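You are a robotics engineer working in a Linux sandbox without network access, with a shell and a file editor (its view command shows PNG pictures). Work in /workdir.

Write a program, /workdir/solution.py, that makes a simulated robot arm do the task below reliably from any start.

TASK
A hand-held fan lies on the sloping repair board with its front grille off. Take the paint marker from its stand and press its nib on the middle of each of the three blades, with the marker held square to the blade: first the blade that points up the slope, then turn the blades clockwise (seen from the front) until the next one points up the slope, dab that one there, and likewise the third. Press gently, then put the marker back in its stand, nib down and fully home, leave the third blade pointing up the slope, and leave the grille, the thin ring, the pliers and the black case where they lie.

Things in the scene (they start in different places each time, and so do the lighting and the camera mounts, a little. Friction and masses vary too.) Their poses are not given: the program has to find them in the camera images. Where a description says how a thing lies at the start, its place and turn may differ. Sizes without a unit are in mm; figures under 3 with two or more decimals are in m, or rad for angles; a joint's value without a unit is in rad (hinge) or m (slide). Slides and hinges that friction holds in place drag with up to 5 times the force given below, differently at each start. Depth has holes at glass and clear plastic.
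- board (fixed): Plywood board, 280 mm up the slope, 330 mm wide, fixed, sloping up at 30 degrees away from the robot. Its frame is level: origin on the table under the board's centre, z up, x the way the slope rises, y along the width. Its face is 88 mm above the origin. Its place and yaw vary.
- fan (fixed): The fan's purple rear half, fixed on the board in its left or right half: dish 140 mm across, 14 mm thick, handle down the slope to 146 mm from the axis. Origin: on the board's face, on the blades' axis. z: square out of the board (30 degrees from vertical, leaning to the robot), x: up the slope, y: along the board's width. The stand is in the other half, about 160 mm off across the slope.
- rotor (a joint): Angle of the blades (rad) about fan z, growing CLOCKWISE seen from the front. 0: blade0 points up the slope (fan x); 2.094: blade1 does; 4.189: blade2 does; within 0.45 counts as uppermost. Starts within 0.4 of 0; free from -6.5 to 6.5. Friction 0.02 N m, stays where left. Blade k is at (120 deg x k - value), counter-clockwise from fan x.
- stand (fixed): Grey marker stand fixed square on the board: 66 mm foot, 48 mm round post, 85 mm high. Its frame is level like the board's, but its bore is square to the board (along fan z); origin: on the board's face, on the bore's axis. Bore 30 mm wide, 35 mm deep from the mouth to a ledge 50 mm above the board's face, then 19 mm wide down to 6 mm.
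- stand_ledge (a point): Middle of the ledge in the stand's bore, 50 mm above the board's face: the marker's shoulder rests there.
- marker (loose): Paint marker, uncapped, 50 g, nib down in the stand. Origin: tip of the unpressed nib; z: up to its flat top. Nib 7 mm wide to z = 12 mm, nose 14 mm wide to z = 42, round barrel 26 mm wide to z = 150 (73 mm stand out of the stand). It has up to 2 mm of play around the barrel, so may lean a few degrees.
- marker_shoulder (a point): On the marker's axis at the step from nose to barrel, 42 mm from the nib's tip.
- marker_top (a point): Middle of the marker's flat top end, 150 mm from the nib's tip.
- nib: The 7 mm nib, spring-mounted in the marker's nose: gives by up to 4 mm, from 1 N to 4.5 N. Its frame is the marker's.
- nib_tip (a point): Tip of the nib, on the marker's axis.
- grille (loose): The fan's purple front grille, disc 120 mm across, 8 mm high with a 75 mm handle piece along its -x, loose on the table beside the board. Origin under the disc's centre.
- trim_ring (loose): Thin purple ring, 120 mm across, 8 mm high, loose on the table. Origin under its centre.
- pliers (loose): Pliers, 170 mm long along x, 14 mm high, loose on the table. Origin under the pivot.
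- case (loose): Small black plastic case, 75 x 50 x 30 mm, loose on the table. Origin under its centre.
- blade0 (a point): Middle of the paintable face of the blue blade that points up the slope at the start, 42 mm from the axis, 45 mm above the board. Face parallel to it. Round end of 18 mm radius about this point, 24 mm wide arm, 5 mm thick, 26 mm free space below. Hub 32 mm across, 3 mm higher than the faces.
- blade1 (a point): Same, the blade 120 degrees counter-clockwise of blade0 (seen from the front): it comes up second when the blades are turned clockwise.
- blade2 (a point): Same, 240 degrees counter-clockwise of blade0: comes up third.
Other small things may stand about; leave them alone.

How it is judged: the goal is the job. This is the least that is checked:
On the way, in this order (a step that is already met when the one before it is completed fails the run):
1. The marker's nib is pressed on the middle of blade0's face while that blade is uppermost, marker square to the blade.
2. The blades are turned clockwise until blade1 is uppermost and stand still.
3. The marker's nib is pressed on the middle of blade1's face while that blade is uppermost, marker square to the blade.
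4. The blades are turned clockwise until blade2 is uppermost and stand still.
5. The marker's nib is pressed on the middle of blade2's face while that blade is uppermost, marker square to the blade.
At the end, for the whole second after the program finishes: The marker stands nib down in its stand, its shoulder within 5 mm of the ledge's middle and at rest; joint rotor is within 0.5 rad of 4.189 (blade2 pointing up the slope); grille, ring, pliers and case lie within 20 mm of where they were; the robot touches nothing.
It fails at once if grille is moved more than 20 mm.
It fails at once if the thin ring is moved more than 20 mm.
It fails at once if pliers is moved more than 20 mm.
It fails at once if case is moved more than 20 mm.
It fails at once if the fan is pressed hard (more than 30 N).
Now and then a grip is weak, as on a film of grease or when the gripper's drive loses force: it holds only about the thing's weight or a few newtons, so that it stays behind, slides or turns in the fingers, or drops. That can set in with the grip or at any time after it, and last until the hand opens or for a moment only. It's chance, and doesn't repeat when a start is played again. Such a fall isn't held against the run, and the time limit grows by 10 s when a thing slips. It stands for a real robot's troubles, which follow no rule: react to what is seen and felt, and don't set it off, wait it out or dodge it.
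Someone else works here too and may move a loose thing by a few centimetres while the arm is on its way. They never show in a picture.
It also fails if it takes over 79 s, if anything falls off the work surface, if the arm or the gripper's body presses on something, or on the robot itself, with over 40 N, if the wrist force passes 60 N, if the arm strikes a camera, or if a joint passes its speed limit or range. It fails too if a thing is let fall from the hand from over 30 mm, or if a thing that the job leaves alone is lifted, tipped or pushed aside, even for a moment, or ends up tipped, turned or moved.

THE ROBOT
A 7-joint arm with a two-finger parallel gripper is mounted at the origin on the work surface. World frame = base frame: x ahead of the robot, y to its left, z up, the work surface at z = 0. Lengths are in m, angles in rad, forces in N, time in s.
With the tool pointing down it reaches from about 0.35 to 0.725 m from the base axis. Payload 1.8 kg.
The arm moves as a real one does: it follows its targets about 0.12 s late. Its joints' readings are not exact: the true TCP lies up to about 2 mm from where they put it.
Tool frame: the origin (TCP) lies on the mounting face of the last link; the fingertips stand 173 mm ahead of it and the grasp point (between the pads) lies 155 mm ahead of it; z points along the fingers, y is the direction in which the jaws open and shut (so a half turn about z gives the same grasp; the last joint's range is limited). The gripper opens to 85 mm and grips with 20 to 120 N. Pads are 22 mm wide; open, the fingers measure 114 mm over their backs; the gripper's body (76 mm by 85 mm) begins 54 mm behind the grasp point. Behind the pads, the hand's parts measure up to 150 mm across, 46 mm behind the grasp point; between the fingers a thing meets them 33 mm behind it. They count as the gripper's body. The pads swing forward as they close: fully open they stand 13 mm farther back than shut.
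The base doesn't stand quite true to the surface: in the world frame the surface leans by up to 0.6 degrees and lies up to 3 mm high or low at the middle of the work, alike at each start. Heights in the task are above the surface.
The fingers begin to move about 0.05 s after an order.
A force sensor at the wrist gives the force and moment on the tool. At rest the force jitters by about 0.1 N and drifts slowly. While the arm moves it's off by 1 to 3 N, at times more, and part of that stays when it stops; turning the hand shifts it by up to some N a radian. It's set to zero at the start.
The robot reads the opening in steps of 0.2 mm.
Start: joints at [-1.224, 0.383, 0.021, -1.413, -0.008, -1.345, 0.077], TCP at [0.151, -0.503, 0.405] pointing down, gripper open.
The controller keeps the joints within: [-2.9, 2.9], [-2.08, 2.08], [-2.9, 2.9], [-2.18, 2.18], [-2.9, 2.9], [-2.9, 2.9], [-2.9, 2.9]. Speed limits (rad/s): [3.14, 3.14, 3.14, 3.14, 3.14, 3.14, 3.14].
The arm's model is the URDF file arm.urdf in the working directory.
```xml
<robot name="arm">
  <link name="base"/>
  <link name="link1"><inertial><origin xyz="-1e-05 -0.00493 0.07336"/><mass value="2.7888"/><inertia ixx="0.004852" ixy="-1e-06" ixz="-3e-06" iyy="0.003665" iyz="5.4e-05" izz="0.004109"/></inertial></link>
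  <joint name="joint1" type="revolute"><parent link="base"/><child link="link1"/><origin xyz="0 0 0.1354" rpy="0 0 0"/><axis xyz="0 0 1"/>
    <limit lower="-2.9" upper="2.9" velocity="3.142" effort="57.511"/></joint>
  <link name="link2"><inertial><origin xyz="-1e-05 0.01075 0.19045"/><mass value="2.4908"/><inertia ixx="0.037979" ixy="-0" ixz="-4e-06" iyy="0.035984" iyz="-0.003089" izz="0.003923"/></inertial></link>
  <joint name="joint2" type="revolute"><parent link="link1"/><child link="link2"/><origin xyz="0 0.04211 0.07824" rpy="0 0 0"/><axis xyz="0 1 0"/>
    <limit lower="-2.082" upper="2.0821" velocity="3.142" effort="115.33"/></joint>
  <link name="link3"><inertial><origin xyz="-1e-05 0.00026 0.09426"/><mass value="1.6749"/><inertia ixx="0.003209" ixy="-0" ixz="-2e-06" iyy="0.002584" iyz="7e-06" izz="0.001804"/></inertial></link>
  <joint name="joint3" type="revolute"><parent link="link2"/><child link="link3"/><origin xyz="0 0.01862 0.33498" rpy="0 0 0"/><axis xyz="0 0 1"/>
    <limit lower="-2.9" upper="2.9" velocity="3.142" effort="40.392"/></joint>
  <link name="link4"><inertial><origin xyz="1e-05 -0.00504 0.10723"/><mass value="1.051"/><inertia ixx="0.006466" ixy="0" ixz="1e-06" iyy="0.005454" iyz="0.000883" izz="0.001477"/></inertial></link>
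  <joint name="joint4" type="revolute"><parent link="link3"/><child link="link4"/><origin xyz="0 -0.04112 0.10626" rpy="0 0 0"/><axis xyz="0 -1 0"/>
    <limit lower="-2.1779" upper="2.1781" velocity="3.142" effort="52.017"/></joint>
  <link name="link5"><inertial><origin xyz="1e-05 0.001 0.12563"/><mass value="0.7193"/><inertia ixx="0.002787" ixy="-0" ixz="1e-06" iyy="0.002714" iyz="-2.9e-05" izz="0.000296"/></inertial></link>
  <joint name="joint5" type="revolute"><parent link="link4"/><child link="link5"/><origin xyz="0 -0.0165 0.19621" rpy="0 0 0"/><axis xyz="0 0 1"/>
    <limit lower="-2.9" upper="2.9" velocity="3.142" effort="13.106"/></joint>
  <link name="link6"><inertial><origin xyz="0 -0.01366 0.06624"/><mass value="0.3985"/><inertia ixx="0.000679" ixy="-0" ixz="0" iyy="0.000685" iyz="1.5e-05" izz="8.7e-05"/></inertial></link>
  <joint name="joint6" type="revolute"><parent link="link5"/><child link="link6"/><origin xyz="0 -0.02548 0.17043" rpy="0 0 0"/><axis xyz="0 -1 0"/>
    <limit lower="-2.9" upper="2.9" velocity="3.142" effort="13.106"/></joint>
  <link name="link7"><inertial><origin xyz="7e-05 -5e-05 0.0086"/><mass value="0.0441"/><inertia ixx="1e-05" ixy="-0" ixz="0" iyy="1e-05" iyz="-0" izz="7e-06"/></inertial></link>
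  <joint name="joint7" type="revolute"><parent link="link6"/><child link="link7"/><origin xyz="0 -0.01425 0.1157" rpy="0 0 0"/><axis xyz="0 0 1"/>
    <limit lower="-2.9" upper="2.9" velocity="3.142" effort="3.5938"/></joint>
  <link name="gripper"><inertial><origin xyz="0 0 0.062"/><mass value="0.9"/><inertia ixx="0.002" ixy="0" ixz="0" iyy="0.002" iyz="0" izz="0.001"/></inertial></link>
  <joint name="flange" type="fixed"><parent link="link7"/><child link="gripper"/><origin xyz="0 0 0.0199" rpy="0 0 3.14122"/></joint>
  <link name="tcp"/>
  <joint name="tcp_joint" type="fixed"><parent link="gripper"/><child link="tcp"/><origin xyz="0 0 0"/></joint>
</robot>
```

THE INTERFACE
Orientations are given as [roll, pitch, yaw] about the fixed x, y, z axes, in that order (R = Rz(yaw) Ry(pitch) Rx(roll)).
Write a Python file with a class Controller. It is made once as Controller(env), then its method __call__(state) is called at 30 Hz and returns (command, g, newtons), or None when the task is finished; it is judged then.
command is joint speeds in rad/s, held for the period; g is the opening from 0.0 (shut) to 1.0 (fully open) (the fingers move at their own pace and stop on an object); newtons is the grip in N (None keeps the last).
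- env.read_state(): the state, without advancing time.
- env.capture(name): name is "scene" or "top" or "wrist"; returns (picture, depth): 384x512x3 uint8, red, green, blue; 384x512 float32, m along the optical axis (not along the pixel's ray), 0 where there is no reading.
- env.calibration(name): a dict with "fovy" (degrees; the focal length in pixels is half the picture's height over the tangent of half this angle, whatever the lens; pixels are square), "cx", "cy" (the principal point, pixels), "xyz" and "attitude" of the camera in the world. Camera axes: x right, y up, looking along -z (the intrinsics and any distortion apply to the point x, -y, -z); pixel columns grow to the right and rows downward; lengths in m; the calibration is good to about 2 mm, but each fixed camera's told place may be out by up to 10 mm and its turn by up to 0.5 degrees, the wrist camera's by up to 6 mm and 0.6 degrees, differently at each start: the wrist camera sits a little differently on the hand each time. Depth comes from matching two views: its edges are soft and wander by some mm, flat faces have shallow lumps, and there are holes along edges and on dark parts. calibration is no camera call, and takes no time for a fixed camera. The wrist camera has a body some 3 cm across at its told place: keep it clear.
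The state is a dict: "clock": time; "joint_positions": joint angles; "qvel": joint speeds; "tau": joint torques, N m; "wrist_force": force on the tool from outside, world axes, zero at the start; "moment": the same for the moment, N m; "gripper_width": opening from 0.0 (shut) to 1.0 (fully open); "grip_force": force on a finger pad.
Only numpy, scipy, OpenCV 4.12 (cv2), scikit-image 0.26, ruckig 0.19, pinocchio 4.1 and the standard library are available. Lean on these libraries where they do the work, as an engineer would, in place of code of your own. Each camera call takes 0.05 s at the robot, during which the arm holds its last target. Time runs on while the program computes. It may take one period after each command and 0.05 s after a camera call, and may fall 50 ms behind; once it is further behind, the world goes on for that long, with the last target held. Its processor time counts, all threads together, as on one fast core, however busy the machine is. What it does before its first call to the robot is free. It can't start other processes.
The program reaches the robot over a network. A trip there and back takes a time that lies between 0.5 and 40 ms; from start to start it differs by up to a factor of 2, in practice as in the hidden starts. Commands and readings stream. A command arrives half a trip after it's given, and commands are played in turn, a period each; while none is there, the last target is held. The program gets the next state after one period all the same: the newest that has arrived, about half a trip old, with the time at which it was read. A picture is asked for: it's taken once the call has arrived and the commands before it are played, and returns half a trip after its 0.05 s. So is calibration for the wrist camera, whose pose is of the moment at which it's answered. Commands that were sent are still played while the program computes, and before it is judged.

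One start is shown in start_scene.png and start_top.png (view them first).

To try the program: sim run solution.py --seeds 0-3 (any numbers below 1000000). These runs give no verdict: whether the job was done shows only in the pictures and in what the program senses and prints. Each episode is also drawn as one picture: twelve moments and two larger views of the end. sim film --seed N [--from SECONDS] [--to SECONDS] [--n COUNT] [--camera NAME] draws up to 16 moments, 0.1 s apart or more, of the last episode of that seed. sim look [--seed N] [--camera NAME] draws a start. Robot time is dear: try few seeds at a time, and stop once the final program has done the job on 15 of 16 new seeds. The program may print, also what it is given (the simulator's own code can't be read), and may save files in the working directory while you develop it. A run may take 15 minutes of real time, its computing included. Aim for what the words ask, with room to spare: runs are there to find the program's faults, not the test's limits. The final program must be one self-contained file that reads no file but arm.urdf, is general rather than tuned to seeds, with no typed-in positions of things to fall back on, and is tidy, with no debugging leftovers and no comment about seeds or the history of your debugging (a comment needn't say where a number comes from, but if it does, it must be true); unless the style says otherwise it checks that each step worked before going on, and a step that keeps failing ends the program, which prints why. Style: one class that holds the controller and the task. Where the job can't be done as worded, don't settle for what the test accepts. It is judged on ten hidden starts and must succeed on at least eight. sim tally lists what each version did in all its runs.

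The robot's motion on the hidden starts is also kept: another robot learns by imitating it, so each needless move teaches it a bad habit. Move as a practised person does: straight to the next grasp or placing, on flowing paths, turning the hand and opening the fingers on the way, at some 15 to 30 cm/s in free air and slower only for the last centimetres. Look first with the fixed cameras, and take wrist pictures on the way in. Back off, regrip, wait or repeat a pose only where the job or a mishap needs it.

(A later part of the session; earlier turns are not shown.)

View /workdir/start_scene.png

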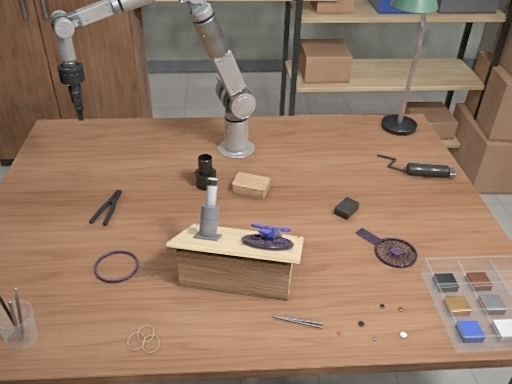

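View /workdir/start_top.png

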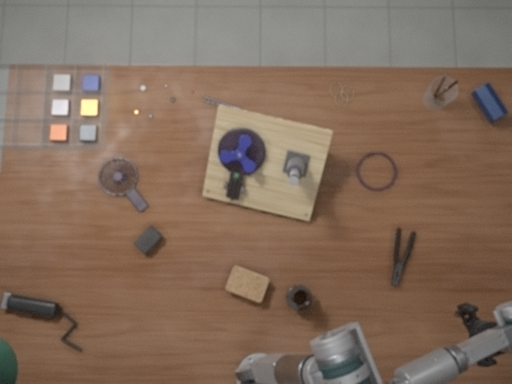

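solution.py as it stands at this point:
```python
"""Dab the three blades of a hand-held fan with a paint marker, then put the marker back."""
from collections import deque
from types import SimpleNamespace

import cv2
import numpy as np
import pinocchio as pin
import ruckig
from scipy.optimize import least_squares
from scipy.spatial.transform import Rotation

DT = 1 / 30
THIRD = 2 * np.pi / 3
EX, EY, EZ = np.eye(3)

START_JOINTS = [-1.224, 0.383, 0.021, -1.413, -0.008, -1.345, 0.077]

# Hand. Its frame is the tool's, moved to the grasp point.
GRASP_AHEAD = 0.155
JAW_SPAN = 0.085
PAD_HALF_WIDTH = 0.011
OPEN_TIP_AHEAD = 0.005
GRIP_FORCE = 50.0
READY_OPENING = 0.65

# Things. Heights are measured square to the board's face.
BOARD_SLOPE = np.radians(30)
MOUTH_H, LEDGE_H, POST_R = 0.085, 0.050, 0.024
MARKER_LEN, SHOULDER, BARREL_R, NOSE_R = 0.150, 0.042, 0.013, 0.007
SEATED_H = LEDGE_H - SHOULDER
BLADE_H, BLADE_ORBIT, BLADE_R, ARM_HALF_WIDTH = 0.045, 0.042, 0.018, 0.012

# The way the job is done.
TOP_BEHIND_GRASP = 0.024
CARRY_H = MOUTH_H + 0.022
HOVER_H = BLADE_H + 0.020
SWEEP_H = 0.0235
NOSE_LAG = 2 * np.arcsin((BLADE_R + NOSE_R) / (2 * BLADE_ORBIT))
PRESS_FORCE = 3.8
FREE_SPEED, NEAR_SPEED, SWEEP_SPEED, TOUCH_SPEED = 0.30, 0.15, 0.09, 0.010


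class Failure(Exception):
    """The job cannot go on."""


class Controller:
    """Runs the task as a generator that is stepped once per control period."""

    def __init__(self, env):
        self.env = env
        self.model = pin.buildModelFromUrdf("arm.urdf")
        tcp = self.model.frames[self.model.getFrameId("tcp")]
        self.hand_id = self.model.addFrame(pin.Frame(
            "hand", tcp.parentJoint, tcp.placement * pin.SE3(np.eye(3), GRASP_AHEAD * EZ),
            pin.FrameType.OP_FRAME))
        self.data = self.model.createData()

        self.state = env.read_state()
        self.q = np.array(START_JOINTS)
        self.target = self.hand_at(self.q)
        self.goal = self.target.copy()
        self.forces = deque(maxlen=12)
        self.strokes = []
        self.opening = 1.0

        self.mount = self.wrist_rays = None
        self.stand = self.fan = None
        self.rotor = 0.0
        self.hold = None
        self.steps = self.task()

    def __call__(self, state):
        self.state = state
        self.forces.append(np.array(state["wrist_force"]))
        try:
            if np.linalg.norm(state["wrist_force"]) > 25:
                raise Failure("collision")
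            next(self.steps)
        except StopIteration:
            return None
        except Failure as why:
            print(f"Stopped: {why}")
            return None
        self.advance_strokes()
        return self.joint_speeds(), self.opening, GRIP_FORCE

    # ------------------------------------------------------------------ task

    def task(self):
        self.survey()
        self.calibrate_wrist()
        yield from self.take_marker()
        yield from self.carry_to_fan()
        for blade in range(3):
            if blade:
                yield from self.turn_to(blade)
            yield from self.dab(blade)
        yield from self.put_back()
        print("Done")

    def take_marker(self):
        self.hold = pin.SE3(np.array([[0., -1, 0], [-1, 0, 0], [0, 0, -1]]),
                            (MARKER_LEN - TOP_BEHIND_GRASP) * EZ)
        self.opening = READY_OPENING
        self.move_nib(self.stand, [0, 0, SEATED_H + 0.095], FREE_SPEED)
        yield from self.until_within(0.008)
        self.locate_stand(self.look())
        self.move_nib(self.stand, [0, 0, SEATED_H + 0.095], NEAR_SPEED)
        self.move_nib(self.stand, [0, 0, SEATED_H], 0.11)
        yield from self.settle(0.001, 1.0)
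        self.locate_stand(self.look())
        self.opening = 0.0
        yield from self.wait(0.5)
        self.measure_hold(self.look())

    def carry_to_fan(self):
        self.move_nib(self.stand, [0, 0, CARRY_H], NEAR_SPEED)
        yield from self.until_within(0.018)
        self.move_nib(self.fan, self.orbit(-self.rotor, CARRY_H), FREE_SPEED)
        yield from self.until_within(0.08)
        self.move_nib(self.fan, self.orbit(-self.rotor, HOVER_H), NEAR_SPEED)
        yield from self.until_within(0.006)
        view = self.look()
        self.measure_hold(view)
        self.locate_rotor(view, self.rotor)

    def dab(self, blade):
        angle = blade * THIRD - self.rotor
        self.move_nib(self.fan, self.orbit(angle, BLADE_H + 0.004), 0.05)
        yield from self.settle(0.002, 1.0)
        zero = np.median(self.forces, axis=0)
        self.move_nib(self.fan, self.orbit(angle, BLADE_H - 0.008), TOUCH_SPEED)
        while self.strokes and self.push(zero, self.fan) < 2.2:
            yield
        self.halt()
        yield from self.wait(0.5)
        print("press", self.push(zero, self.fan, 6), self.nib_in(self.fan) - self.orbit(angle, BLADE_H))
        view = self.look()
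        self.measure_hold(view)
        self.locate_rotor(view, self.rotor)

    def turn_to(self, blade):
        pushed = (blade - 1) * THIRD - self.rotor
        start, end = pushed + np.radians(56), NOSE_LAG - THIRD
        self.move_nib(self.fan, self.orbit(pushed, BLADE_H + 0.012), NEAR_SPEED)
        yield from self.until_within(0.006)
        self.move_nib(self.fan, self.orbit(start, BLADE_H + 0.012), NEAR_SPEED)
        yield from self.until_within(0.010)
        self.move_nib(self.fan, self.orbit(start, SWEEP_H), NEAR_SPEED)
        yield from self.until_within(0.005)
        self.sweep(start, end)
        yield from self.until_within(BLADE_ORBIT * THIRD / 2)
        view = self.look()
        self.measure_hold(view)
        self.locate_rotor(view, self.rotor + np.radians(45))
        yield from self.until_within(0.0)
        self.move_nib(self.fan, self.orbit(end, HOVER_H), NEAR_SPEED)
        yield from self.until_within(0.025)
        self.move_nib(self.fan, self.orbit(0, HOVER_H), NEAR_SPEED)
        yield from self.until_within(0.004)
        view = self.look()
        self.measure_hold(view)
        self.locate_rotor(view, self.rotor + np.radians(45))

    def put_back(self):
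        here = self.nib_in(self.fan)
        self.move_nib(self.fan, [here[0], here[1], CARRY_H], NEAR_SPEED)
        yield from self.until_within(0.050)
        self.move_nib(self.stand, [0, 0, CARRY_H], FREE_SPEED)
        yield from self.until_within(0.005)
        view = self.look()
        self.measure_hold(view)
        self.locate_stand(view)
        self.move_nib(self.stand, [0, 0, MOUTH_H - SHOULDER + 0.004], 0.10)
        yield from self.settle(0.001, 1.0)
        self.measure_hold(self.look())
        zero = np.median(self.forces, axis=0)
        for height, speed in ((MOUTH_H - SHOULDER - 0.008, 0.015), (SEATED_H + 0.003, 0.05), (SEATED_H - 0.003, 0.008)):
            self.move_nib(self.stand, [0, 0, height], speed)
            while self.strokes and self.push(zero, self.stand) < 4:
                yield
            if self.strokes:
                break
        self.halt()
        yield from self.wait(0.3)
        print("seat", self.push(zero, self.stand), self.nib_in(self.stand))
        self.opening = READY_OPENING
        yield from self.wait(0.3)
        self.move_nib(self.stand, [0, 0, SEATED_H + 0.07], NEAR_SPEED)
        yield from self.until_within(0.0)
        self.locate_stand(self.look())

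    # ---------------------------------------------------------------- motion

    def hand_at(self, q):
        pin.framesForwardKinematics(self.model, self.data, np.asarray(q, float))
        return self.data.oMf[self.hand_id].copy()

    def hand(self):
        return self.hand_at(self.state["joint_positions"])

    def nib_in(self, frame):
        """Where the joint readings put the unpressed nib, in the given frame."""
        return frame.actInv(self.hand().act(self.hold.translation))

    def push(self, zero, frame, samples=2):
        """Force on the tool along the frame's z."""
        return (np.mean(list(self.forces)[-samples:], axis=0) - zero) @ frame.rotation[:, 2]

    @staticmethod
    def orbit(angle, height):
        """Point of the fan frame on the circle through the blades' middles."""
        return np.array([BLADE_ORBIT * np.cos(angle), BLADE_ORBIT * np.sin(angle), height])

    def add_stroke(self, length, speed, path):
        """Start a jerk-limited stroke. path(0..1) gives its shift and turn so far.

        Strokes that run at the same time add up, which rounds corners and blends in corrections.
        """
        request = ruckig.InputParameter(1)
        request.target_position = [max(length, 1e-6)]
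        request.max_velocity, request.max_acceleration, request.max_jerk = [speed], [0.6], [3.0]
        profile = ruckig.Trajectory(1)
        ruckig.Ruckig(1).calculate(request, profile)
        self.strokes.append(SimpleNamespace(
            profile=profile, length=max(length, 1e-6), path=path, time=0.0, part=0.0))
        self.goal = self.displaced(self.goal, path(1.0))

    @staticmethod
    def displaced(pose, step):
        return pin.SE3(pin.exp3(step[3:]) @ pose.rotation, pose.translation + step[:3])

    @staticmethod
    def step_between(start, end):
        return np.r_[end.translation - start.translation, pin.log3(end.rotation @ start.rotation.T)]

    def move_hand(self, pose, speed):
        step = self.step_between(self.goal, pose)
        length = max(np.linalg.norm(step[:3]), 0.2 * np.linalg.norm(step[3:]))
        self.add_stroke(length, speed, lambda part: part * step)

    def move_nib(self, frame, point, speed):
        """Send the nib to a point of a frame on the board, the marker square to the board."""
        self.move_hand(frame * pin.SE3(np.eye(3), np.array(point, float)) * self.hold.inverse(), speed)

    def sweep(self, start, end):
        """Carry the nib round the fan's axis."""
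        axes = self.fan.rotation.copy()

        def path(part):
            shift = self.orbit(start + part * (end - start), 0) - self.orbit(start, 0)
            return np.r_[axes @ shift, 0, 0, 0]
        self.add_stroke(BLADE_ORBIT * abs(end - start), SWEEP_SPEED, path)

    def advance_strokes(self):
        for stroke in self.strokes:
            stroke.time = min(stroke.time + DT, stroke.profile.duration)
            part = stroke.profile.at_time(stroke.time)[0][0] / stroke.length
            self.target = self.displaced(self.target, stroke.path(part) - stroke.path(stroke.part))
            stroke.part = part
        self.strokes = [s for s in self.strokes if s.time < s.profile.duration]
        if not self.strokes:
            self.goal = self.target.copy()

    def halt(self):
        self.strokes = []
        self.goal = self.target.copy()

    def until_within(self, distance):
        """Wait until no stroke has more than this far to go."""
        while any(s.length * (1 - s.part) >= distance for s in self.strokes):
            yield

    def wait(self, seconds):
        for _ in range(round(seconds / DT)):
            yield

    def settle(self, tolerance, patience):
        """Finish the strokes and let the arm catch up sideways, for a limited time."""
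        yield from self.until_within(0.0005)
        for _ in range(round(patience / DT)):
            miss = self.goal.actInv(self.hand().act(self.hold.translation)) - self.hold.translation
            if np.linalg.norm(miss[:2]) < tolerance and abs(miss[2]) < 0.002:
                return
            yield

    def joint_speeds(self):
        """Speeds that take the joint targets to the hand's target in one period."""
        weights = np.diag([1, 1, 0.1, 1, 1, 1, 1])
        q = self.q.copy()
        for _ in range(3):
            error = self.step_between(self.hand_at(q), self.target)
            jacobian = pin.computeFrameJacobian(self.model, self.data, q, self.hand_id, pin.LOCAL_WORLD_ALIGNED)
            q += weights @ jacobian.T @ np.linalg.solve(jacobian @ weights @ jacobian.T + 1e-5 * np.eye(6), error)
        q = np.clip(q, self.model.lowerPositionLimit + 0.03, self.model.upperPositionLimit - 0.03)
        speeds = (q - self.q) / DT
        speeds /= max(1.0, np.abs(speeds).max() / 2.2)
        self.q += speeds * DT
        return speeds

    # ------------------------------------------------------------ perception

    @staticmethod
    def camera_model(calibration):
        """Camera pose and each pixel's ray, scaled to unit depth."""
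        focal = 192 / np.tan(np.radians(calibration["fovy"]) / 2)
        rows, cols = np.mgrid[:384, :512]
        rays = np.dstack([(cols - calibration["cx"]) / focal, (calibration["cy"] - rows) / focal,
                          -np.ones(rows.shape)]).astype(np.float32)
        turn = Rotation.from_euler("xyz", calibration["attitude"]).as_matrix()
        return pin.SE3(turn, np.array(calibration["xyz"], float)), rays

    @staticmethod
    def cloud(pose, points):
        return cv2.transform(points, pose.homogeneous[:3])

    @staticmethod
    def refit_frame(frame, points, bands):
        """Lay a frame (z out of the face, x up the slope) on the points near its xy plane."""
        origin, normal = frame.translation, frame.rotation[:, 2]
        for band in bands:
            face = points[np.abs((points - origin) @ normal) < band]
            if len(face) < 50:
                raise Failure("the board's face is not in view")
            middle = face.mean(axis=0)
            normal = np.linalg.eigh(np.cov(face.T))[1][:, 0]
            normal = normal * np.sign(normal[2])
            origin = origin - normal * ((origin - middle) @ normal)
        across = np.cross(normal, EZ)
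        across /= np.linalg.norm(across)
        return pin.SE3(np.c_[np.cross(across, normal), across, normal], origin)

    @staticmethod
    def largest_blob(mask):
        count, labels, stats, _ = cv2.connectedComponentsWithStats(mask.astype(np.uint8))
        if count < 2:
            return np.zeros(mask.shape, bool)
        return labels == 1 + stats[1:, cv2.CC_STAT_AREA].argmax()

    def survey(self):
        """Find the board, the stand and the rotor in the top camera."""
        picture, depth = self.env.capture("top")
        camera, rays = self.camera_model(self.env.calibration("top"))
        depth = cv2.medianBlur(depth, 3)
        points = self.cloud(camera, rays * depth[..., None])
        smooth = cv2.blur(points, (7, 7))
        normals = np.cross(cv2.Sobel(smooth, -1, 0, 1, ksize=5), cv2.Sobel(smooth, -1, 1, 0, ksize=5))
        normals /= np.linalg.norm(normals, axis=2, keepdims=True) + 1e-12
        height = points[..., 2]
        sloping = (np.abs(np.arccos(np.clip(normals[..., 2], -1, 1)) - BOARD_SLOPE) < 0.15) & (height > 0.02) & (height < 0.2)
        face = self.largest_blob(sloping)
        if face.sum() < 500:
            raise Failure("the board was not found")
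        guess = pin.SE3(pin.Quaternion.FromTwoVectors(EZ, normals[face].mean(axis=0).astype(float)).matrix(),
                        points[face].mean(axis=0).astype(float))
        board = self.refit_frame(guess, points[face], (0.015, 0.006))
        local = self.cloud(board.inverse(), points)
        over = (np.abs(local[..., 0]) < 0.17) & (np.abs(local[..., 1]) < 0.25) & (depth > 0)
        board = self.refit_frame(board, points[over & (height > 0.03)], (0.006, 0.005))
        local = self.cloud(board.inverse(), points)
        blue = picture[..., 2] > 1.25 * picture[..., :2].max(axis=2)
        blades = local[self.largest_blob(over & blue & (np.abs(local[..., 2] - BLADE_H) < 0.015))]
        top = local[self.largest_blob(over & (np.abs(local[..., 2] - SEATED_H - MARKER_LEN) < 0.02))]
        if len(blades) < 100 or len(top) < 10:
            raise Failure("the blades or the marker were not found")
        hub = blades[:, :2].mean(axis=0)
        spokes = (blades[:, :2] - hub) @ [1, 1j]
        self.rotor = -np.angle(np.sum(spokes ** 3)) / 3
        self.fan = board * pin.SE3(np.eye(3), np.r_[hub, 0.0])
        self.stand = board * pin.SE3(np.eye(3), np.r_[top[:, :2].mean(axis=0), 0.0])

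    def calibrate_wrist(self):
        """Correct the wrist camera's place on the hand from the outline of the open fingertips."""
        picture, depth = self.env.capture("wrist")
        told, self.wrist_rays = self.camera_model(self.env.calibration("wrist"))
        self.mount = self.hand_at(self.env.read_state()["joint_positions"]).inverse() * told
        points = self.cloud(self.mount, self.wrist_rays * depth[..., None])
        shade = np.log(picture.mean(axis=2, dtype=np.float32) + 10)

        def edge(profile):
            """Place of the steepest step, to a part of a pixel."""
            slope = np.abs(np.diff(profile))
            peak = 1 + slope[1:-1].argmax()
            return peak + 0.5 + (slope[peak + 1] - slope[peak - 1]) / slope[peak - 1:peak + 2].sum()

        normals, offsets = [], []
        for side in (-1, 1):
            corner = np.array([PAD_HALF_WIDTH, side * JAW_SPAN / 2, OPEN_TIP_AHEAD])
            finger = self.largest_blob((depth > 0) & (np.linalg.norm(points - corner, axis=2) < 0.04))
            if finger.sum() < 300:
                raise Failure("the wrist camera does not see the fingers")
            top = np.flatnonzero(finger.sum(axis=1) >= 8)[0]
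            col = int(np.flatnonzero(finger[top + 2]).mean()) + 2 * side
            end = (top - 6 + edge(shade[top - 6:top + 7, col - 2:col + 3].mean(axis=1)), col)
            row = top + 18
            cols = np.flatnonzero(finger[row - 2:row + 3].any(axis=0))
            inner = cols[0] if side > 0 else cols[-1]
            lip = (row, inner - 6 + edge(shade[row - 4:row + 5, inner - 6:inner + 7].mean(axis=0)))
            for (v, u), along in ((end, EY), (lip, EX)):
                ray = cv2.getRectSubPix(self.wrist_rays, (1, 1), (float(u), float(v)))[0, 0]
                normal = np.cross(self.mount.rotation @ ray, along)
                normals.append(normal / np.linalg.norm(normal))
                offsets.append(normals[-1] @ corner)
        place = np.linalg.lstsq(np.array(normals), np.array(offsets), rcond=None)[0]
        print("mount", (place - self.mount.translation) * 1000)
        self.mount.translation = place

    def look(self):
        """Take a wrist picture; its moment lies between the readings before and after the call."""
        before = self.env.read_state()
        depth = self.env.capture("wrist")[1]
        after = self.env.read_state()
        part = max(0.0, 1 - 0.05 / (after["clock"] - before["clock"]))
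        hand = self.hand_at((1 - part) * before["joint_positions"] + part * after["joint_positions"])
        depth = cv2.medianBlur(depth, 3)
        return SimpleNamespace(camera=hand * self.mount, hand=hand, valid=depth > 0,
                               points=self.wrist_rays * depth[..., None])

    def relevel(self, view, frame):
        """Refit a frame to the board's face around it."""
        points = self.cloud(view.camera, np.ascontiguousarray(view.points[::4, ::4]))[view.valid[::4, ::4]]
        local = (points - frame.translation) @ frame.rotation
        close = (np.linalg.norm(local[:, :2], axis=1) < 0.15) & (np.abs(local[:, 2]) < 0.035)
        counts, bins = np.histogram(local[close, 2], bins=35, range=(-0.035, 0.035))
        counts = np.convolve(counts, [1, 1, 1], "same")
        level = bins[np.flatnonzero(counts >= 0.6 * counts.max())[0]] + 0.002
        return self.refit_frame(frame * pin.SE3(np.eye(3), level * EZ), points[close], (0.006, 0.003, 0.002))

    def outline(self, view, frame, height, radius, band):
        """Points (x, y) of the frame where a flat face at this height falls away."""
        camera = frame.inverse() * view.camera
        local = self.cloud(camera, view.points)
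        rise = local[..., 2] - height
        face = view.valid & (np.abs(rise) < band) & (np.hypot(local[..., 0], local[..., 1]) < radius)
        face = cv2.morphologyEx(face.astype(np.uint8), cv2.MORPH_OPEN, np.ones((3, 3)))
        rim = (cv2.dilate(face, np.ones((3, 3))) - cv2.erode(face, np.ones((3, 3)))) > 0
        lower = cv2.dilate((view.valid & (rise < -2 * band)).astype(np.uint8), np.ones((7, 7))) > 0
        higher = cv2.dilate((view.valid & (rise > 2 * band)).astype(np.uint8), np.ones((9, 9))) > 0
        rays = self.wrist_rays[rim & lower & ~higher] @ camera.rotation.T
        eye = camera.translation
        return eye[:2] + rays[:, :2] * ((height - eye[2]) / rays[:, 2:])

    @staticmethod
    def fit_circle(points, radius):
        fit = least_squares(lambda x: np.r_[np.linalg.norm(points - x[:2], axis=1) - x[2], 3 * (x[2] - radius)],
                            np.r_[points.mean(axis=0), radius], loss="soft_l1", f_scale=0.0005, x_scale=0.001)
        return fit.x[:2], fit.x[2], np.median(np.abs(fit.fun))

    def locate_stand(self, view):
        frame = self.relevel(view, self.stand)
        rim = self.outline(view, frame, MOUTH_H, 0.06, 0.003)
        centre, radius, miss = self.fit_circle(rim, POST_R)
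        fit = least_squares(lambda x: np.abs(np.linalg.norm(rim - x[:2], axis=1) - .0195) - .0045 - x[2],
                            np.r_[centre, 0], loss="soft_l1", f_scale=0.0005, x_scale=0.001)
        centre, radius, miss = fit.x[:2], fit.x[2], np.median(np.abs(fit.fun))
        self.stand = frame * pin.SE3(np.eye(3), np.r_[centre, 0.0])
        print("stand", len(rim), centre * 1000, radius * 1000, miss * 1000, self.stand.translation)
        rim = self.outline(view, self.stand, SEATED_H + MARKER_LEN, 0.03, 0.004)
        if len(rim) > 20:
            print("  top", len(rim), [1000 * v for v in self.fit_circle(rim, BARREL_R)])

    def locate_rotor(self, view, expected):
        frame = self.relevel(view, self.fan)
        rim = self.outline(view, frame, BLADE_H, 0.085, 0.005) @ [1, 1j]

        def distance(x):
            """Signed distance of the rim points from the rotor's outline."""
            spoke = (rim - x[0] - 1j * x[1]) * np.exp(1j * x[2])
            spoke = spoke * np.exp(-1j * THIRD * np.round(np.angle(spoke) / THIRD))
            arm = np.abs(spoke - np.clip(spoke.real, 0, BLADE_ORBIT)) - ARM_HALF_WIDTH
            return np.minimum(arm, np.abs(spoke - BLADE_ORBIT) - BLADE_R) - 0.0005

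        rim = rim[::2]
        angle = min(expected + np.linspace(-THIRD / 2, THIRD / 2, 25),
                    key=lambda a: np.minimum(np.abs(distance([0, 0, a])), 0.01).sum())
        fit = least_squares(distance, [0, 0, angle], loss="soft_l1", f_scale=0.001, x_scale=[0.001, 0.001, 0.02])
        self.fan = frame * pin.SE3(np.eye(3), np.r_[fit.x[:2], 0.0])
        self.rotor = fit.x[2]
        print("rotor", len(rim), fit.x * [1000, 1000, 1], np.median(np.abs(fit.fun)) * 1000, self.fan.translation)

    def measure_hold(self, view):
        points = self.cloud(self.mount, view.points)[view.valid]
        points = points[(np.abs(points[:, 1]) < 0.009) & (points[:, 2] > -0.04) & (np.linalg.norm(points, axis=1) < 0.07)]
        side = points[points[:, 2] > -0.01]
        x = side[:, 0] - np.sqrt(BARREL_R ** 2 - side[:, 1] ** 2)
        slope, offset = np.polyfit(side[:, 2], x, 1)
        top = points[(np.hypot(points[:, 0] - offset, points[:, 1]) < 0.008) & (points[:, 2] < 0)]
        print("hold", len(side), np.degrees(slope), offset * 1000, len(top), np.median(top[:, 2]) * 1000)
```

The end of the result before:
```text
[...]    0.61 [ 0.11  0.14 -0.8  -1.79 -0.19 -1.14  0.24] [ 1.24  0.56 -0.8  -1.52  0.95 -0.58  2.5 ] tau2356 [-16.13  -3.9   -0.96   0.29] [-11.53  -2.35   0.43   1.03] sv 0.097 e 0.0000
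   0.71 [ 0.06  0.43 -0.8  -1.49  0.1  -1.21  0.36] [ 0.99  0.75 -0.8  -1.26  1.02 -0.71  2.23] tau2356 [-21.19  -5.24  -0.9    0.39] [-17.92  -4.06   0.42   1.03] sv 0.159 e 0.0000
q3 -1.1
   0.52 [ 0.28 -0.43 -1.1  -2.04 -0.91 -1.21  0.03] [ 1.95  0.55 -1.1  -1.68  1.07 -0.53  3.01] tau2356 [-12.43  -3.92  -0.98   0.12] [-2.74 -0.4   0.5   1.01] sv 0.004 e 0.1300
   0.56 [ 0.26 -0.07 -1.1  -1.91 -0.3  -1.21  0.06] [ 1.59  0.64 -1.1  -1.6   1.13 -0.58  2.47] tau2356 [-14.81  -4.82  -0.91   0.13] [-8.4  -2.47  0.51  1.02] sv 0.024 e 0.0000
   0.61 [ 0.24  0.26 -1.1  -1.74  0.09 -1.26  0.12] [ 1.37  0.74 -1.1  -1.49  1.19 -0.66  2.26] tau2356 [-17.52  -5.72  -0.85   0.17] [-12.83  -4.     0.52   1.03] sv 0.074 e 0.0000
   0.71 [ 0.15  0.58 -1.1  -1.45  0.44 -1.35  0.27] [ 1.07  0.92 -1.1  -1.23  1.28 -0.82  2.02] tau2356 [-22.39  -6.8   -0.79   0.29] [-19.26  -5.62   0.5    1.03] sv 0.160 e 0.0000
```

```bash
cd /workdir; python3 - <<'E'
s=open('solution.py').read()
a=s.index('DT = 1 / 30');b=s.index('    # ---------------------------------------------------------------- motion')
s=s[:a]+'''DT = 1 / 30
THIRD = 2 * np.pi / 3
EX, EY, EZ = np.eye(3)

# Robot. The hand frame is the tool frame moved to the grasp point.
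START_JOINTS = [-1.224, 0.383, 0.021, -1.413, -0.008, -1.345, 0.077]
GRASP_AHEAD = 0.155
JAW_SPAN, PAD_HALF_WIDTH, OPEN_TIP_AHEAD = 0.085, 0.011, 0.005
ELBOW_ROLL = -0.8  # joint 3; with the elbow leaning out, gravity takes up that joint's play
LAST_JOINT_ROOM = 2.5

# Things. Heights (_H) are measured square to the board's face.
BOARD_SLOPE = np.radians(30)
MOUTH_H, LEDGE_H, POST_R, BORE_R = 0.085, 0.050, 0.024, 0.015
MARKER_LEN, SHOULDER, BARREL_R, NOSE_R = 0.150, 0.042, 0.013, 0.007
BLADE_H, BLADE_ORBIT, BLADE_R, ARM_HALF_WIDTH = 0.045, 0.042, 0.018, 0.012
NIB_STIFFNESS = 875.0

# Heights of the nib's tip.
SEATED_H = LEDGE_H - SHOULDER
ON_RIM_H = MOUTH_H - SHOULDER
CARRY_H = MOUTH_H + 0.025
HOVER_H = BLADE_H + 0.020
SWEEP_H = 0.0235  # the nose meets the blade's edge, the wet nib touches nothing

# The way the job is done.
TOP_BEHIND_GRASP = 0.024
GRIP_FORCE, READY_OPENING = 50.0, 0.65
PRESS_FORCE, BUMP_FORCE = 3.9, 25.0
NOSE_LAG = 2 * np.arcsin((BLADE_R + NOSE_R) / (2 * BLADE_ORBIT))
UPPERMOST = 0.25
FREE_SPEED, NEAR_SPEED, SWEEP_SPEED, TOUCH_SPEED = 0.30, 0.16, 0.10, 0.010


class Controller:
    """Runs the task as a generator that is stepped once per control period."""

    class Failure(Exception):
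        """The job cannot go on."""

    class Slipped(Exception):
        """The marker is still in the hand, but needs a new grip."""

    class Lost(Exception):
        """The marker has left the hand."""

    def __init__(self, env):
        self.env = env
        self.model = pin.buildModelFromUrdf("arm.urdf")
        tcp = self.model.frames[self.model.getFrameId("tcp")]
        self.hand_id = self.model.addFrame(pin.Frame(
            "hand", tcp.parentJoint, tcp.placement * self.shift(0, 0, GRASP_AHEAD), pin.FrameType.OP_FRAME))
        self.data = self.model.createData()

        self.state = env.read_state()
        self.forces = deque(maxlen=15)
        self.q = np.array(START_JOINTS)     # the joint targets
        self.target = self.hand_at(self.q)  # the hand's target now
        self.goal = self.target.copy()      # the hand's target when all strokes have ended
        self.strokes = []
        self.elbow_roll = self.q[2]
        self.opening = 1.0

        self.mount = self.wrist_rays = None
        self.stand = self.fan = None
        self.rotor = 0.0
        self.spin = 0.0                     # the hand's turn about the marker's axis
        self.hold = self.usual_hold()       # the marker's pose in the hand
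        self.holding = False
        self.weak_time = 0.0
        self.dabbed = 0
        self.steps = self.task()

    def __call__(self, state):
        self.state = state
        self.forces.append(np.array(state["wrist_force"]))
        try:
            mishap = self.feel()
            if mishap:
                self.steps.throw(mishap)
            else:
                next(self.steps)
        except StopIteration:
            return None
        except (self.Failure, self.Slipped, self.Lost) as why:
            print(f"Stopped: {why}")
            return None
        self.advance_strokes()
        return self.joint_speeds(), self.opening, GRIP_FORCE

    def feel(self):
        """The mishap, if any, that the fingers or the wrist sensor report."""
        weak = self.holding and self.state["grip_force"] < 0.3 * GRIP_FORCE
        self.weak_time = self.weak_time + DT if weak else 0.0
        if self.holding and self.state["gripper_width"] * JAW_SPAN < 1.4 * BARREL_R:
            return self.Lost("the fingers are empty")
        if self.strokes and np.linalg.norm(self.forces[-1]) > BUMP_FORCE:
            self.give_way()
            return (self.Slipped if self.holding else self.Failure)("the hand ran into something")
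        return None

    # ------------------------------------------------------------------ task

    def task(self):
        self.survey()
        self.calibrate_wrist()
        self.choose_spin()
        self.opening = READY_OPENING
        self.move_nib(self.stand, [0, 0, SEATED_H + 0.120], FREE_SPEED)
        yield from self.until_within(0.030)
        for _ in range(6):
            try:
                if not self.holding and self.dabbed < 3:
                    yield from self.take_marker()
                    yield from self.paint()
                yield from self.put_back()
                if self.dabbed == 3:
                    yield from self.leave()
                    return
            except self.Slipped as why:
                print(f"Taking the marker back to its stand: {why}")
                self.halt()
            except self.Lost as why:
                print(f"Fetching the marker: {why}")
                self.halt()
                self.holding = False
                yield from self.find_marker()
        raise self.Failure("the marker keeps slipping")

    def find_marker(self):
        self.opening = READY_OPENING
        self.hold = self.usual_hold()
        yield from self.wait(0.4)
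        if not self.marker_is_home(self.look()):
            raise self.Failure("dropped")

    def take_marker(self):
        self.hold = self.usual_hold()
        seated = [0, 0, SEATED_H]
        self.move_nib(self.stand, seated, 0.12)
        if self.nib_in(self.stand)[2] > CARRY_H:
            yield from self.until_within(0.108)
            self.locate_stand(self.look())
            self.move_nib(self.stand, seated, NEAR_SPEED)
        yield from self.settle(0.002)
        self.locate_stand(self.look())
        self.move_nib(self.stand, seated, NEAR_SPEED)
        yield from self.close_on_marker()

        self.move_nib(self.stand, [0, 0, CARRY_H], NEAR_SPEED)
        yield from self.until_within(0.035)
        self.check_hold(self.look())
        yield from self.until_within(0.018)

    def close_on_marker(self):
        self.opening = 0.0
        widths = deque([1.0] * 3, maxlen=3)
        for _ in range(45):
            yield
            widths.append(self.state["gripper_width"])
            if widths[-1] < 0.45 and np.ptp(widths) < 0.006:
                break
        if abs(widths[-1] * JAW_SPAN - 2 * BARREL_R) > 0.005:
            raise self.Lost("the fingers did not close on the barrel")
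        self.holding = True

    def paint(self):
        """Dab the blades that are left, turning each one up first."""
        self.locate_first = True
        above = self.orbit(self.dabbed * THIRD - self.rotor, CARRY_H)
        self.move_nib(self.fan, above, FREE_SPEED)
        yield from self.until_within(self.distance_to_go() - 0.060)
        self.move_nib(self.fan, np.r_[above[:2], HOVER_H], NEAR_SPEED)
        yield from self.until_within(0.008)
        self.inspect()
        while self.dabbed < 3:
            for _ in range(4):
                to_turn = self.dabbed * THIRD - self.rotor
                if self.dabbed and to_turn > UPPERMOST:
                    yield from self.turn()
                elif abs(to_turn) > 0.45:
                    raise self.Failure("the blade to be dabbed is past the top")
                elif (yield from self.dab(to_turn)):
                    break
            else:
                raise self.Failure(f"blade {self.dabbed} could not be turned up and dabbed")
            self.dabbed += 1

    def dab(self, angle):
        """Press the nib on the blade at this angle; say whether that worked."""
        self.move_nib(self.fan, self.orbit(angle, BLADE_H + 0.003), 0.07)
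        yield from self.settle(0.0025)
        zero = np.median(self.forces, axis=0)
        self.move_nib(self.fan, self.orbit(angle, BLADE_H - 0.008), TOUCH_SPEED)
        yield from self.until_touch(zero, self.fan, 2.3)
        self.halt()
        yield from self.wait(0.3)
        short = PRESS_FORCE - self.push(zero, self.fan, 4)
        if short > 0.6:
            self.move_along(self.fan, -min(short / NIB_STIFFNESS, 0.002), TOUCH_SPEED)
            yield from self.wait(0.3)
        yield from self.wait(0.15)
        force = self.push(zero, self.fan, 5)
        self.inspect()
        miss = np.linalg.norm((self.nib_in(self.fan) - self.orbit(self.dabbed * THIRD - self.rotor, 0))[:2])
        print("press", force, miss * 1000, self.nib_in(self.fan)[2] * 1000)
        if force > 0.7 * PRESS_FORCE and miss < 0.005:
            return True
        if force <= 0.7 * PRESS_FORCE:
            raise self.Slipped("the grip does not carry the press")
        self.move_along(self.fan, 0.012, NEAR_SPEED)
        yield from self.until_within(0.002)
        return False

    def turn(self):
        """Push the last dabbed blade on with the marker's nose until the next one is at the top."""
        pushed = (self.dabbed - 1) * THIRD - self.rotor
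        start, end = pushed + np.radians(58), NOSE_LAG - THIRD - 0.03
        self.move_along(self.fan, max(0.0, BLADE_H + 0.014 - self.nib_in(self.fan)[2]), NEAR_SPEED)
        yield from self.until_within(0.011)
        self.move_nib(self.fan, self.orbit(start, BLADE_H + 0.014), NEAR_SPEED)
        yield from self.until_within(0.020)
        self.move_nib(self.fan, self.orbit(start, SWEEP_H), NEAR_SPEED)
        yield from self.until_within(0.014)
        self.sweep(start, end)
        if start - end > THIRD / 2:
            yield from self.until_within(BLADE_ORBIT * np.radians(48))
            self.inspect()
        yield from self.until_within(0.0015)
        self.move_along(self.fan, HOVER_H - SWEEP_H, NEAR_SPEED)
        yield from self.until_within(0.030)
        self.move_nib(self.fan, self.orbit(0, HOVER_H), NEAR_SPEED)
        yield from self.until_within(0.004)
        self.inspect()

    def inspect(self):
        view = self.look()
        self.locate_rotor(view)
        self.check_hold(view)

    def put_back(self):
        """Carry the marker to the stand, push it home and let go."""
        nib = self.nib_in(self.stand)
        if np.hypot(*nib[:2]) > BORE_R:
            self.move_along(self.stand, max(0.0, CARRY_H - nib[2]), NEAR_SPEED)
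            yield from self.until_within(max(0.0, CARRY_H - BLADE_H - 0.008))
            self.move_nib(self.stand, [0, 0, CARRY_H], FREE_SPEED)
            yield from self.until_within(0.006)
        self.hold = self.measure_hold(self.look())
        for offset in [(0, 0), (0, 0), (0, 2), (0, -2), (2, 0), (-2, 0), (0, 4), (0, -4)]:
            if (yield from self.insert(np.array(offset) / 1000)):
                break
        else:
            raise self.Failure("the marker does not go into its stand")
        self.holding = False
        self.opening = READY_OPENING
        yield from self.wait(0.2)

    def insert(self, offset):
        """Lower the marker into the bore by feel; say whether it is home."""
        if self.nib_in(self.stand)[2] > ON_RIM_H - 0.012:
            self.move_nib(self.stand, np.r_[offset, max(ON_RIM_H + 0.004, self.nib_in(self.stand)[2])], NEAR_SPEED)
            self.move_nib(self.stand, np.r_[offset, ON_RIM_H + 0.004], 0.12)
            yield from self.settle(0.001)
        zero = np.median(self.forces, axis=0)
        for height, speed in ((ON_RIM_H - 0.008, 0.022), (SEATED_H + 0.003, 0.05), (SEATED_H - 0.002, 0.012)):
            if self.nib_in(self.stand)[2] > height:
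                self.move_nib(self.stand, np.r_[offset, height], speed)
                if (yield from self.until_touch(zero, self.stand, 3.5, 0.002 if height > SEATED_H else 0.0)):
                    self.give_way()
                    break
        yield from self.wait(0.1)
        self.hold = self.measure_hold(self.look())
        print("seat", self.push(zero, self.stand), self.nib_in(self.stand) * 1000)
        if self.nib_in(self.stand)[2] < SEATED_H + 0.002:
            return True
        self.move_along(self.stand, 0.005, NEAR_SPEED)
        yield from self.until_within(0.001)
        return False

    def leave(self):
        self.move_along(self.stand, 0.075, NEAR_SPEED)
        yield from self.until_within(0.0)
        if not self.marker_is_home(self.look()):
            raise self.Lost("it is not home in its stand")
        print("Done: three blades dabbed, marker home")

    def usual_hold(self):
        """The marker along the fingers, the jaws opening up and down the slope."""
        turn = np.array([[0.0, -1, 0], [-1, 0, 0], [0, 0, -1]]) @ pin.exp3(self.spin * EZ)
        return pin.SE3(turn, (MARKER_LEN - TOP_BEHIND_GRASP) * EZ)

    def choose_spin(self):
        """Turn the hand about the marker as far as is needed to keep the last joint off its limit."""
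        pose = self.stand * self.shift(0, 0, SEATED_H) * self.hold.inverse()
        bearing = np.arctan2(pose.translation[1], pose.translation[0])
        q = np.array([bearing - ELBOW_ROLL, 0.3, ELBOW_ROLL, -1.7, 0.0, -0.8, np.pi / 2])
        self.spin = -max(0.0, self.solve(pose, q, ELBOW_ROLL, 30)[6] - LAST_JOINT_ROOM)
        self.hold = self.usual_hold()

    def check_hold(self, view):
        """Follow the marker's pose in the hand; a grip that has given too much is to be renewed."""
        hold = self.measure_hold(view)
        moved = np.linalg.norm(hold.translation - self.hold.translation)
        self.hold = hold if moved > 0.002 else pin.SE3.Interpolate(self.hold, hold, 0.5)
        if np.linalg.norm(hold.translation - self.usual_hold().translation) > 0.008:
            raise self.Slipped("it has moved in the fingers")

'''+s[b:]

s=s.replace('''    def hand_at(self, q):''','''    @staticmethod
    def shift(x, y, z):
        return pin.SE3(np.eye(3), np.array([x, y, z], float))

    def hand_at(self, q):''')
s=s.replace('''frame * pin.SE3(np.eye(3), np.array(point, float)) * self.hold.inverse(), speed)
''','''frame * self.shift(*point) * self.hold.inverse(), speed)

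    def move_along(self, frame, distance, speed):
        self.move_hand(self.shift(*frame.rotation[:, 2] * distance) * self.goal, speed)
''')
a=s.index('    def until_within');b=s.index('    # ------------------------------------------------------------ perception')
s=s[:a]+'''    def give_way(self):
        """Stop, and take back what the target has run ahead of the arm along the force."""
        self.halt()
        direction = self.forces[-1] / np.linalg.norm(self.forces[-1])
        lead = max(0.0, (self.hand().translation - self.target.translation) @ direction)
        self.target = self.shift(*direction * lead) * self.target
        self.goal = self.target.copy()

    def distance_to_go(self):
        return max((s.length * (1 - s.part) for s in self.strokes), default=0.0)

    def until_within(self, distance):
        """Wait until no stroke has more than this far to go."""
        while self.strokes and self.distance_to_go() >= distance:
            yield

    def until_touch(self, zero, frame, force, distance=0.0):
        """As until_within, but end early, returning True, when the tool is pushed back with this force."""
        while self.strokes and self.distance_to_go() >= distance:
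            if self.push(zero, frame) > force:
                return True
            yield
        return False

    def wait(self, seconds):
        for _ in range(round(seconds / DT)):
            yield

    def settle(self, tolerance, patience=1.5):
        """Finish the strokes, then wait a limited time for the nib to stay on the goal's line."""
        misses = deque([np.inf] * 5, maxlen=5)
        while patience > 0:
            miss = (self.goal * self.hold).actInv(self.hand().act(self.hold.translation))
            misses.append(np.hypot(*miss[:2]))
            if self.distance_to_go() < 0.001:
                if max(misses) < tolerance and abs(miss[2]) < 0.004:
                    return
                patience -= DT
            yield

    def solve(self, pose, q, elbow_roll, rounds):
        """Inverse kinematics from q; the spare freedom goes to keeping joint 3 at elbow_roll."""
        q, weight = q.copy(), 0.02
        for _ in range(rounds):
            error = np.r_[self.step_between(self.hand_at(q), pose), weight * (elbow_roll - q[2])]
            jacobian = np.vstack([
                pin.computeFrameJacobian(self.model, self.data, q, self.hand_id, pin.LOCAL_WORLD_ALIGNED),
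                weight * np.eye(7)[2]])
            step = np.linalg.solve(jacobian.T @ jacobian + 1e-5 * np.eye(7), jacobian.T @ error)
            q += step / max(1.0, np.abs(step).max() / 0.3)
        return q

    def joint_speeds(self):
        """Speeds that take the joint targets to the hand's target in one period."""
        travel = np.linalg.norm(self.step_between(self.hand_at(self.q), self.target)[:3])
        self.elbow_roll = max(ELBOW_ROLL, self.elbow_roll - 1.4 * travel)
        q = self.solve(self.target, self.q, self.elbow_roll, 3)
        q = np.clip(q, self.model.lowerPositionLimit + 0.03, self.model.upperPositionLimit - 0.03)
        speeds = (q - self.q) / DT
        speeds /= max(1.0, np.abs(speeds).max() / 2.2)
        self.q += speeds * DT
        return speeds

'''+s[b:]
s=s.replace('raise Failure','raise self.Failure').replace('''    @staticmethod
    def refit_frame(frame''','''    def refit_frame(self, frame''')
s=s.replace('''        print("mount", (place - self.mount.translation) * 1000)
''','')
s=s.replace("counts >= 0.6 * counts.max()","counts >= 0.4 * counts.max()")
s=s.replace('''board * pin.SE3(np.eye(3), np.r_[hub, 0.0])''','board * self.shift(*hub, 0)').replace('board * pin.SE3(np.eye(3), np.r_[top[:, :2].mean(axis=0), 0.0])','board * self.shift(*top[:, :2].mean(axis=0), 0)').replace('frame * pin.SE3(np.eye(3), level * EZ)','frame * self.shift(0, 0, level)')
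a=s.index('    @staticmethod\n    def fit_circle')
s=s[:a]+'''    @staticmethod
    def fit(residuals, guess, scale=0.001):
        """Robust least squares; returns the solution and the median miss."""
        result = least_squares(residuals, guess, loss="cauchy", f_scale=0.001, x_scale=scale, max_nfev=30)
        return result.x, np.median(np.abs(result.fun))

    def locate_stand(self, view):
        """Fit the ring of the stand's mouth. The fan, on the same board, takes the same correction."""
        frame = self.relevel(view, self.stand)
        rim = self.outline(view, frame, MOUTH_H, 0.065, 0.003)
        if len(rim) < 60:
            raise self.Failure("the stand is not in the wrist camera's view")
        outer, _ = self.fit(lambda x: np.linalg.norm(rim - x, axis=1) - POST_R, (rim.min(axis=0) + rim.max(axis=0)) / 2)
        ring, miss = self.fit(lambda x: np.abs(np.linalg.norm(rim - x[:2], axis=1) - (POST_R + BORE_R) / 2) - x[2],
                              np.r_[outer, (POST_R - BORE_R) / 2])
        if miss > 0.0015:
            raise self.Failure("the stand's mouth was not recognised")
        stand = frame * self.shift(*ring[:2], 0)
        self.fan = stand * self.stand.inverse() * self.fan
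        self.stand = stand
        print("stand", len(rim), ring * 1000, miss * 1000, self.stand.translation)

    def locate_rotor(self, view):
        """Fit the blades' outline. They look alike, but never turn a full third between two pictures."""
        frame = self.relevel(view, self.fan)
        rim = self.outline(view, frame, BLADE_H, 0.080, 0.005)[::2] @ [1, 1j]
        if len(rim) < 50:
            raise self.Failure("the blades are not in the wrist camera's view")

        def distance(x):
            spoke = (rim - x[0] - 1j * x[1]) * np.exp(1j * x[2])
            spoke = spoke * np.exp(-1j * THIRD * np.round(np.angle(spoke) / THIRD))
            arm = np.abs(spoke - np.clip(spoke.real, 0, BLADE_ORBIT)) - ARM_HALF_WIDTH
            return np.minimum(arm, np.abs(spoke - BLADE_ORBIT) - BLADE_R)

        angle = min(self.rotor + np.radians(np.arange(-20, 100, 4)),
                    key=lambda a: np.minimum(np.abs(distance([0, 0, a])), 0.01).sum())
        rotor, miss = self.fit(distance, [0, 0, angle], [0.001, 0.001, 0.02])
        if miss > 0.002:
            raise self.Failure("the blades were not recognised")
        self.fan = frame * self.shift(*rotor[:2], 0)
        self.rotor = rotor[2]
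        print("rotor", len(rim), rotor * [1000, 1000, 1], miss * 1000)

    def locate_top(self, view, marker):
        """Middle of the marker's flat top in the frame where the marker is thought to be, or None."""
        rim = self.outline(view, marker, MARKER_LEN, 0.022, 0.003)
        if len(rim) < 30:
            return None
        centre, miss = self.fit(lambda x: np.linalg.norm(rim - x, axis=1) - BARREL_R, [0.0, 0.0])
        return centre if miss < 0.0015 else None

    def marker_is_home(self, view):
        centre = self.locate_top(view, self.stand * self.shift(0, 0, SEATED_H))
        print("home", centre)
        return centre is not None and np.linalg.norm(centre) < 0.009

    def measure_hold(self, view):
        """The marker's pose in the hand. Between the pads it can only slide, and tilt about the hand's y."""
        points = self.cloud(self.mount, view.points)[view.valid][::2]
        points = points[(np.abs(points[:, 1]) < 0.009) & (points[:, 2] > -0.040)
                        & (np.linalg.norm(points, axis=1) < 0.075)]
        points = points[self.cloud(self.stand.inverse() * view.hand, points[None])[0, :, 2]
                        > np.where(np.hypot(*self.nib_in(self.stand)[:2]) < 0.06, MOUTH_H + 0.005, 0)]
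        if len(points) < 100:
            raise self.Lost("it is not seen between the fingers")
        bulge = np.sqrt(BARREL_R ** 2 - points[:, 1] ** 2)

        def coordinates(tilt):
            """For each point: the axis' offset if it is on the barrel, the top's place if it is on the top."""
            c, s = np.cos(tilt), np.sin(tilt)
            return c * points[:, 0] - s * points[:, 2] - bulge, s * points[:, 0] + c * points[:, 2]

        def vote(tilt):
            peaks = []
            for values in coordinates(tilt):
                counts = np.convolve(np.bincount(((values + 0.1) * 1000).astype(int)), [1, 1], "valid")
                peaks.append((counts.max(), (counts.argmax() + 1) / 1000 - 0.1))
            return peaks[0][0] + peaks[1][0], peaks[0][1], peaks[1][1], tilt

        def distance(x):
            across, along = coordinates(x[2])
            return np.maximum(across - x[0], x[1] - along)

        before = np.arctan2(-self.hold.rotation[0, 2], -self.hold.rotation[2, 2])
        _, *guess = max(vote(tilt) for tilt in before + np.radians(np.arange(-42, 43, 3)))
        (across, top, tilt), miss = self.fit(distance, guess, [0.001, 0.001, 0.02])
        if miss > 0.002:
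            raise self.Lost("it is not recognised between the fingers")
        tilted = pin.exp3(tilt * EY)
        hold = pin.SE3(tilted @ self.usual_hold().rotation, tilted @ np.array([across, 0, top + MARKER_LEN]))
        centre = self.locate_top(view, view.hand * hold)
        print("hold", len(points), np.degrees(tilt), across * 1000, top * 1000, miss * 1000, None if centre is None else centre * 1000)
        if centre is not None:
            hold.translation = hold.act(np.r_[centre, 0]) * [1, 0, 1]
        return hold
'''
s=s.replace("        self.locate_first = True\n","")
open('solution.py','w').write(s)
E
cat > dev/replay.py <<'E'
import sys,glob,pickle,time;sys.path.insert(0,'.')
import numpy as np;np.set_printoptions(precision=4,suppress=True,linewidth=160)
from solution import *
class Env:
    def set(s,p): s.p=p;s.it=iter([p['a'],p['b']])
    def read_state(s):return next(s.it,s.p['b'])
    def capture(s,n):return s.p['im'],s.p['dep']
    def calibration(s,n):return s.p['cal']
def load(fn):
    d=pickle.load(open(fn,'rb'));e=Env();e.set(d['pics'][0]);c=Controller(e);c.survey();e.set(d['pics'][1]);c.calibrate_wrist();c.choose_spin()
    return d,e,c
def view(e,c,p):
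    e.set(p);c.state=p['a']
    for k in('stand','fan','hold'):setattr(c,k,pin.SE3(p[k]))
    c.rotor=p['rotor'];return c.look()
if __name__=='__main__':
    d,e,c=load(sorted(glob.glob('data/r_*'))[-1]);print(c.spin)
    for i,p in enumerate(d['pics'][2:]):
        t=time.time();v=view(e,c,p);print(p['a']['clock'])
        if i<2:c.locate_stand(v);c.marker_is_home(v)
        elif i<13:
            c.hold=c.measure_hold(v);print(c.hold.translation*1e3,c.nib_in(c.stand)*1e3)
            if 2<i<11:c.locate_rotor(v)
        else:c.marker_is_home(v)
        print('   t',round(time.time()-t,3))
E
python3 dev/replay.py
```

```text
-0.0
2.8667
stand 342 [-10.18    -6.4323   3.6881] 0.5675514038720268 [0.6106 0.0522 0.1044]
home [-0.0016 -0.0003]
   t 0.068
4.1833
stand 590 [-0.338  -0.4483  4.0129] 0.5004991591118875 [0.6102 0.0518 0.1042]
home [-0.0016 -0.0008]
   t 0.051
4.7417
hold 2493 0.19494488448334393 -0.7449393293292054 -23.868769631328075 0.1992297526485845 [-0.0568 -1.7742]
[  1.4584   0.     126.127 ] [-0.1256 -0.7476  7.9038]
   t 0.055
6.7917
hold 2649 0.16131503670530642 -0.8033052886510338 -21.67984198096052 0.18567443814997142 [-0.2245 -1.7384]
[  1.2964   0.     128.317 ] [  51.0221 -158.898    78.9803]
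rotor 441 [-6.0107 -4.6503  0.0306] 0.7723782961732775
   t 0.101
8.5417
hold 2610 0.25471525205472806 -0.7683601340029931 -21.758059409935814 0.1840270339570505 [-0.2495 -1.6194]
[  1.4211   0.     128.2369] [  44.515  -162.4461   42.5223]
rotor 435 [-0.186  -0.4593  0.0288] 0.6316633604761985
   t 0.08
10.6917
hold 2643 -0.1599232118755199 -0.8372118819098872 -21.707677458494757 0.20056984746369758 [-0.1795 -1.6118]
[  0.4165   0.     128.294 ] [  40.9995 -161.1189   19.2502]
rotor 418 [-0.6454 -0.3773  0.6398] 0.6236615821739446
   t 0.075
12.4417
hold 2641 0.10425935897676893 -0.8485324547250331 -21.738584264303817 0.18378197062521306 [-0.38   -1.7191]
[  1.104    0.     128.2596] [  35.3822 -167.7643   64.183 ]
rotor 392 [ 0.1631 -0.0338  2.0604] 0.7502588019940026
   t 0.082
14.225
hold 2632 0.012226225779238624 -0.7981855587425807 -21.74683769659047 0.18371658862297024 [-0.0592 -1.657 ]
[  0.8862   0.     128.253 ] [  43.9311 -155.8772   42.3069]
rotor 466 [ 0.0589 -0.5607  2.063 ] 0.7034785765424583
   t 0.084
16.4083
hold 2647 -0.08598618833248543 -0.8195669636306161 -21.70796435109546 0.1888049714991848 [-0.2305 -1.606 ]
[  0.5939   0.     128.2931] [  41.1282 -162.9779   19.3203]
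rotor 416 [-0.5826 -0.2945  2.7711] 0.6925737261107758
   t 0.08
18.1583
hold 2634 0.11305546482575357 -0.821990630007208 -21.737345644604392 0.18499030737418817 [-0.1479 -1.6088]
[  1.0399   0.     128.2609] [  35.1275 -167.5532   64.1802]
rotor 390 [ 0.4751 -0.1975  4.1551] 0.7675395505776592
   t 0.087
19.9417
hold 2655 0.14133554826740266 -0.7953673828041303 -21.767358011463628 0.190849659107371 [-0.0773 -1.6589]
[  1.1798   0.     128.2301] [  44.2195 -158.0379   42.3036]
rotor 454 [-0.0583 -0.5382  4.1552] 0.6711509702680905
   t 0.077
21.3583
hold 2619 0.0343966567669657 -0.7962812336031863 -21.74794881801373 0.20232544547691356 [-0.2197 -1.6774]
[  0.9581   0.     128.2515] [ -2.3225  -5.6208 106.3384]
   t 0.046
22.7417
hold 2618 0.12909040090631724 -0.7863627770219552 -21.736263486341823 0.1843296729699259 [-0.2348 -1.66  ]
[  1.1626   0.     128.2614] [ 0.1118 -2.1054 44.4604]
   t 0.051
24.525
home [-0.0126  0.0001]
   t 0.021
```

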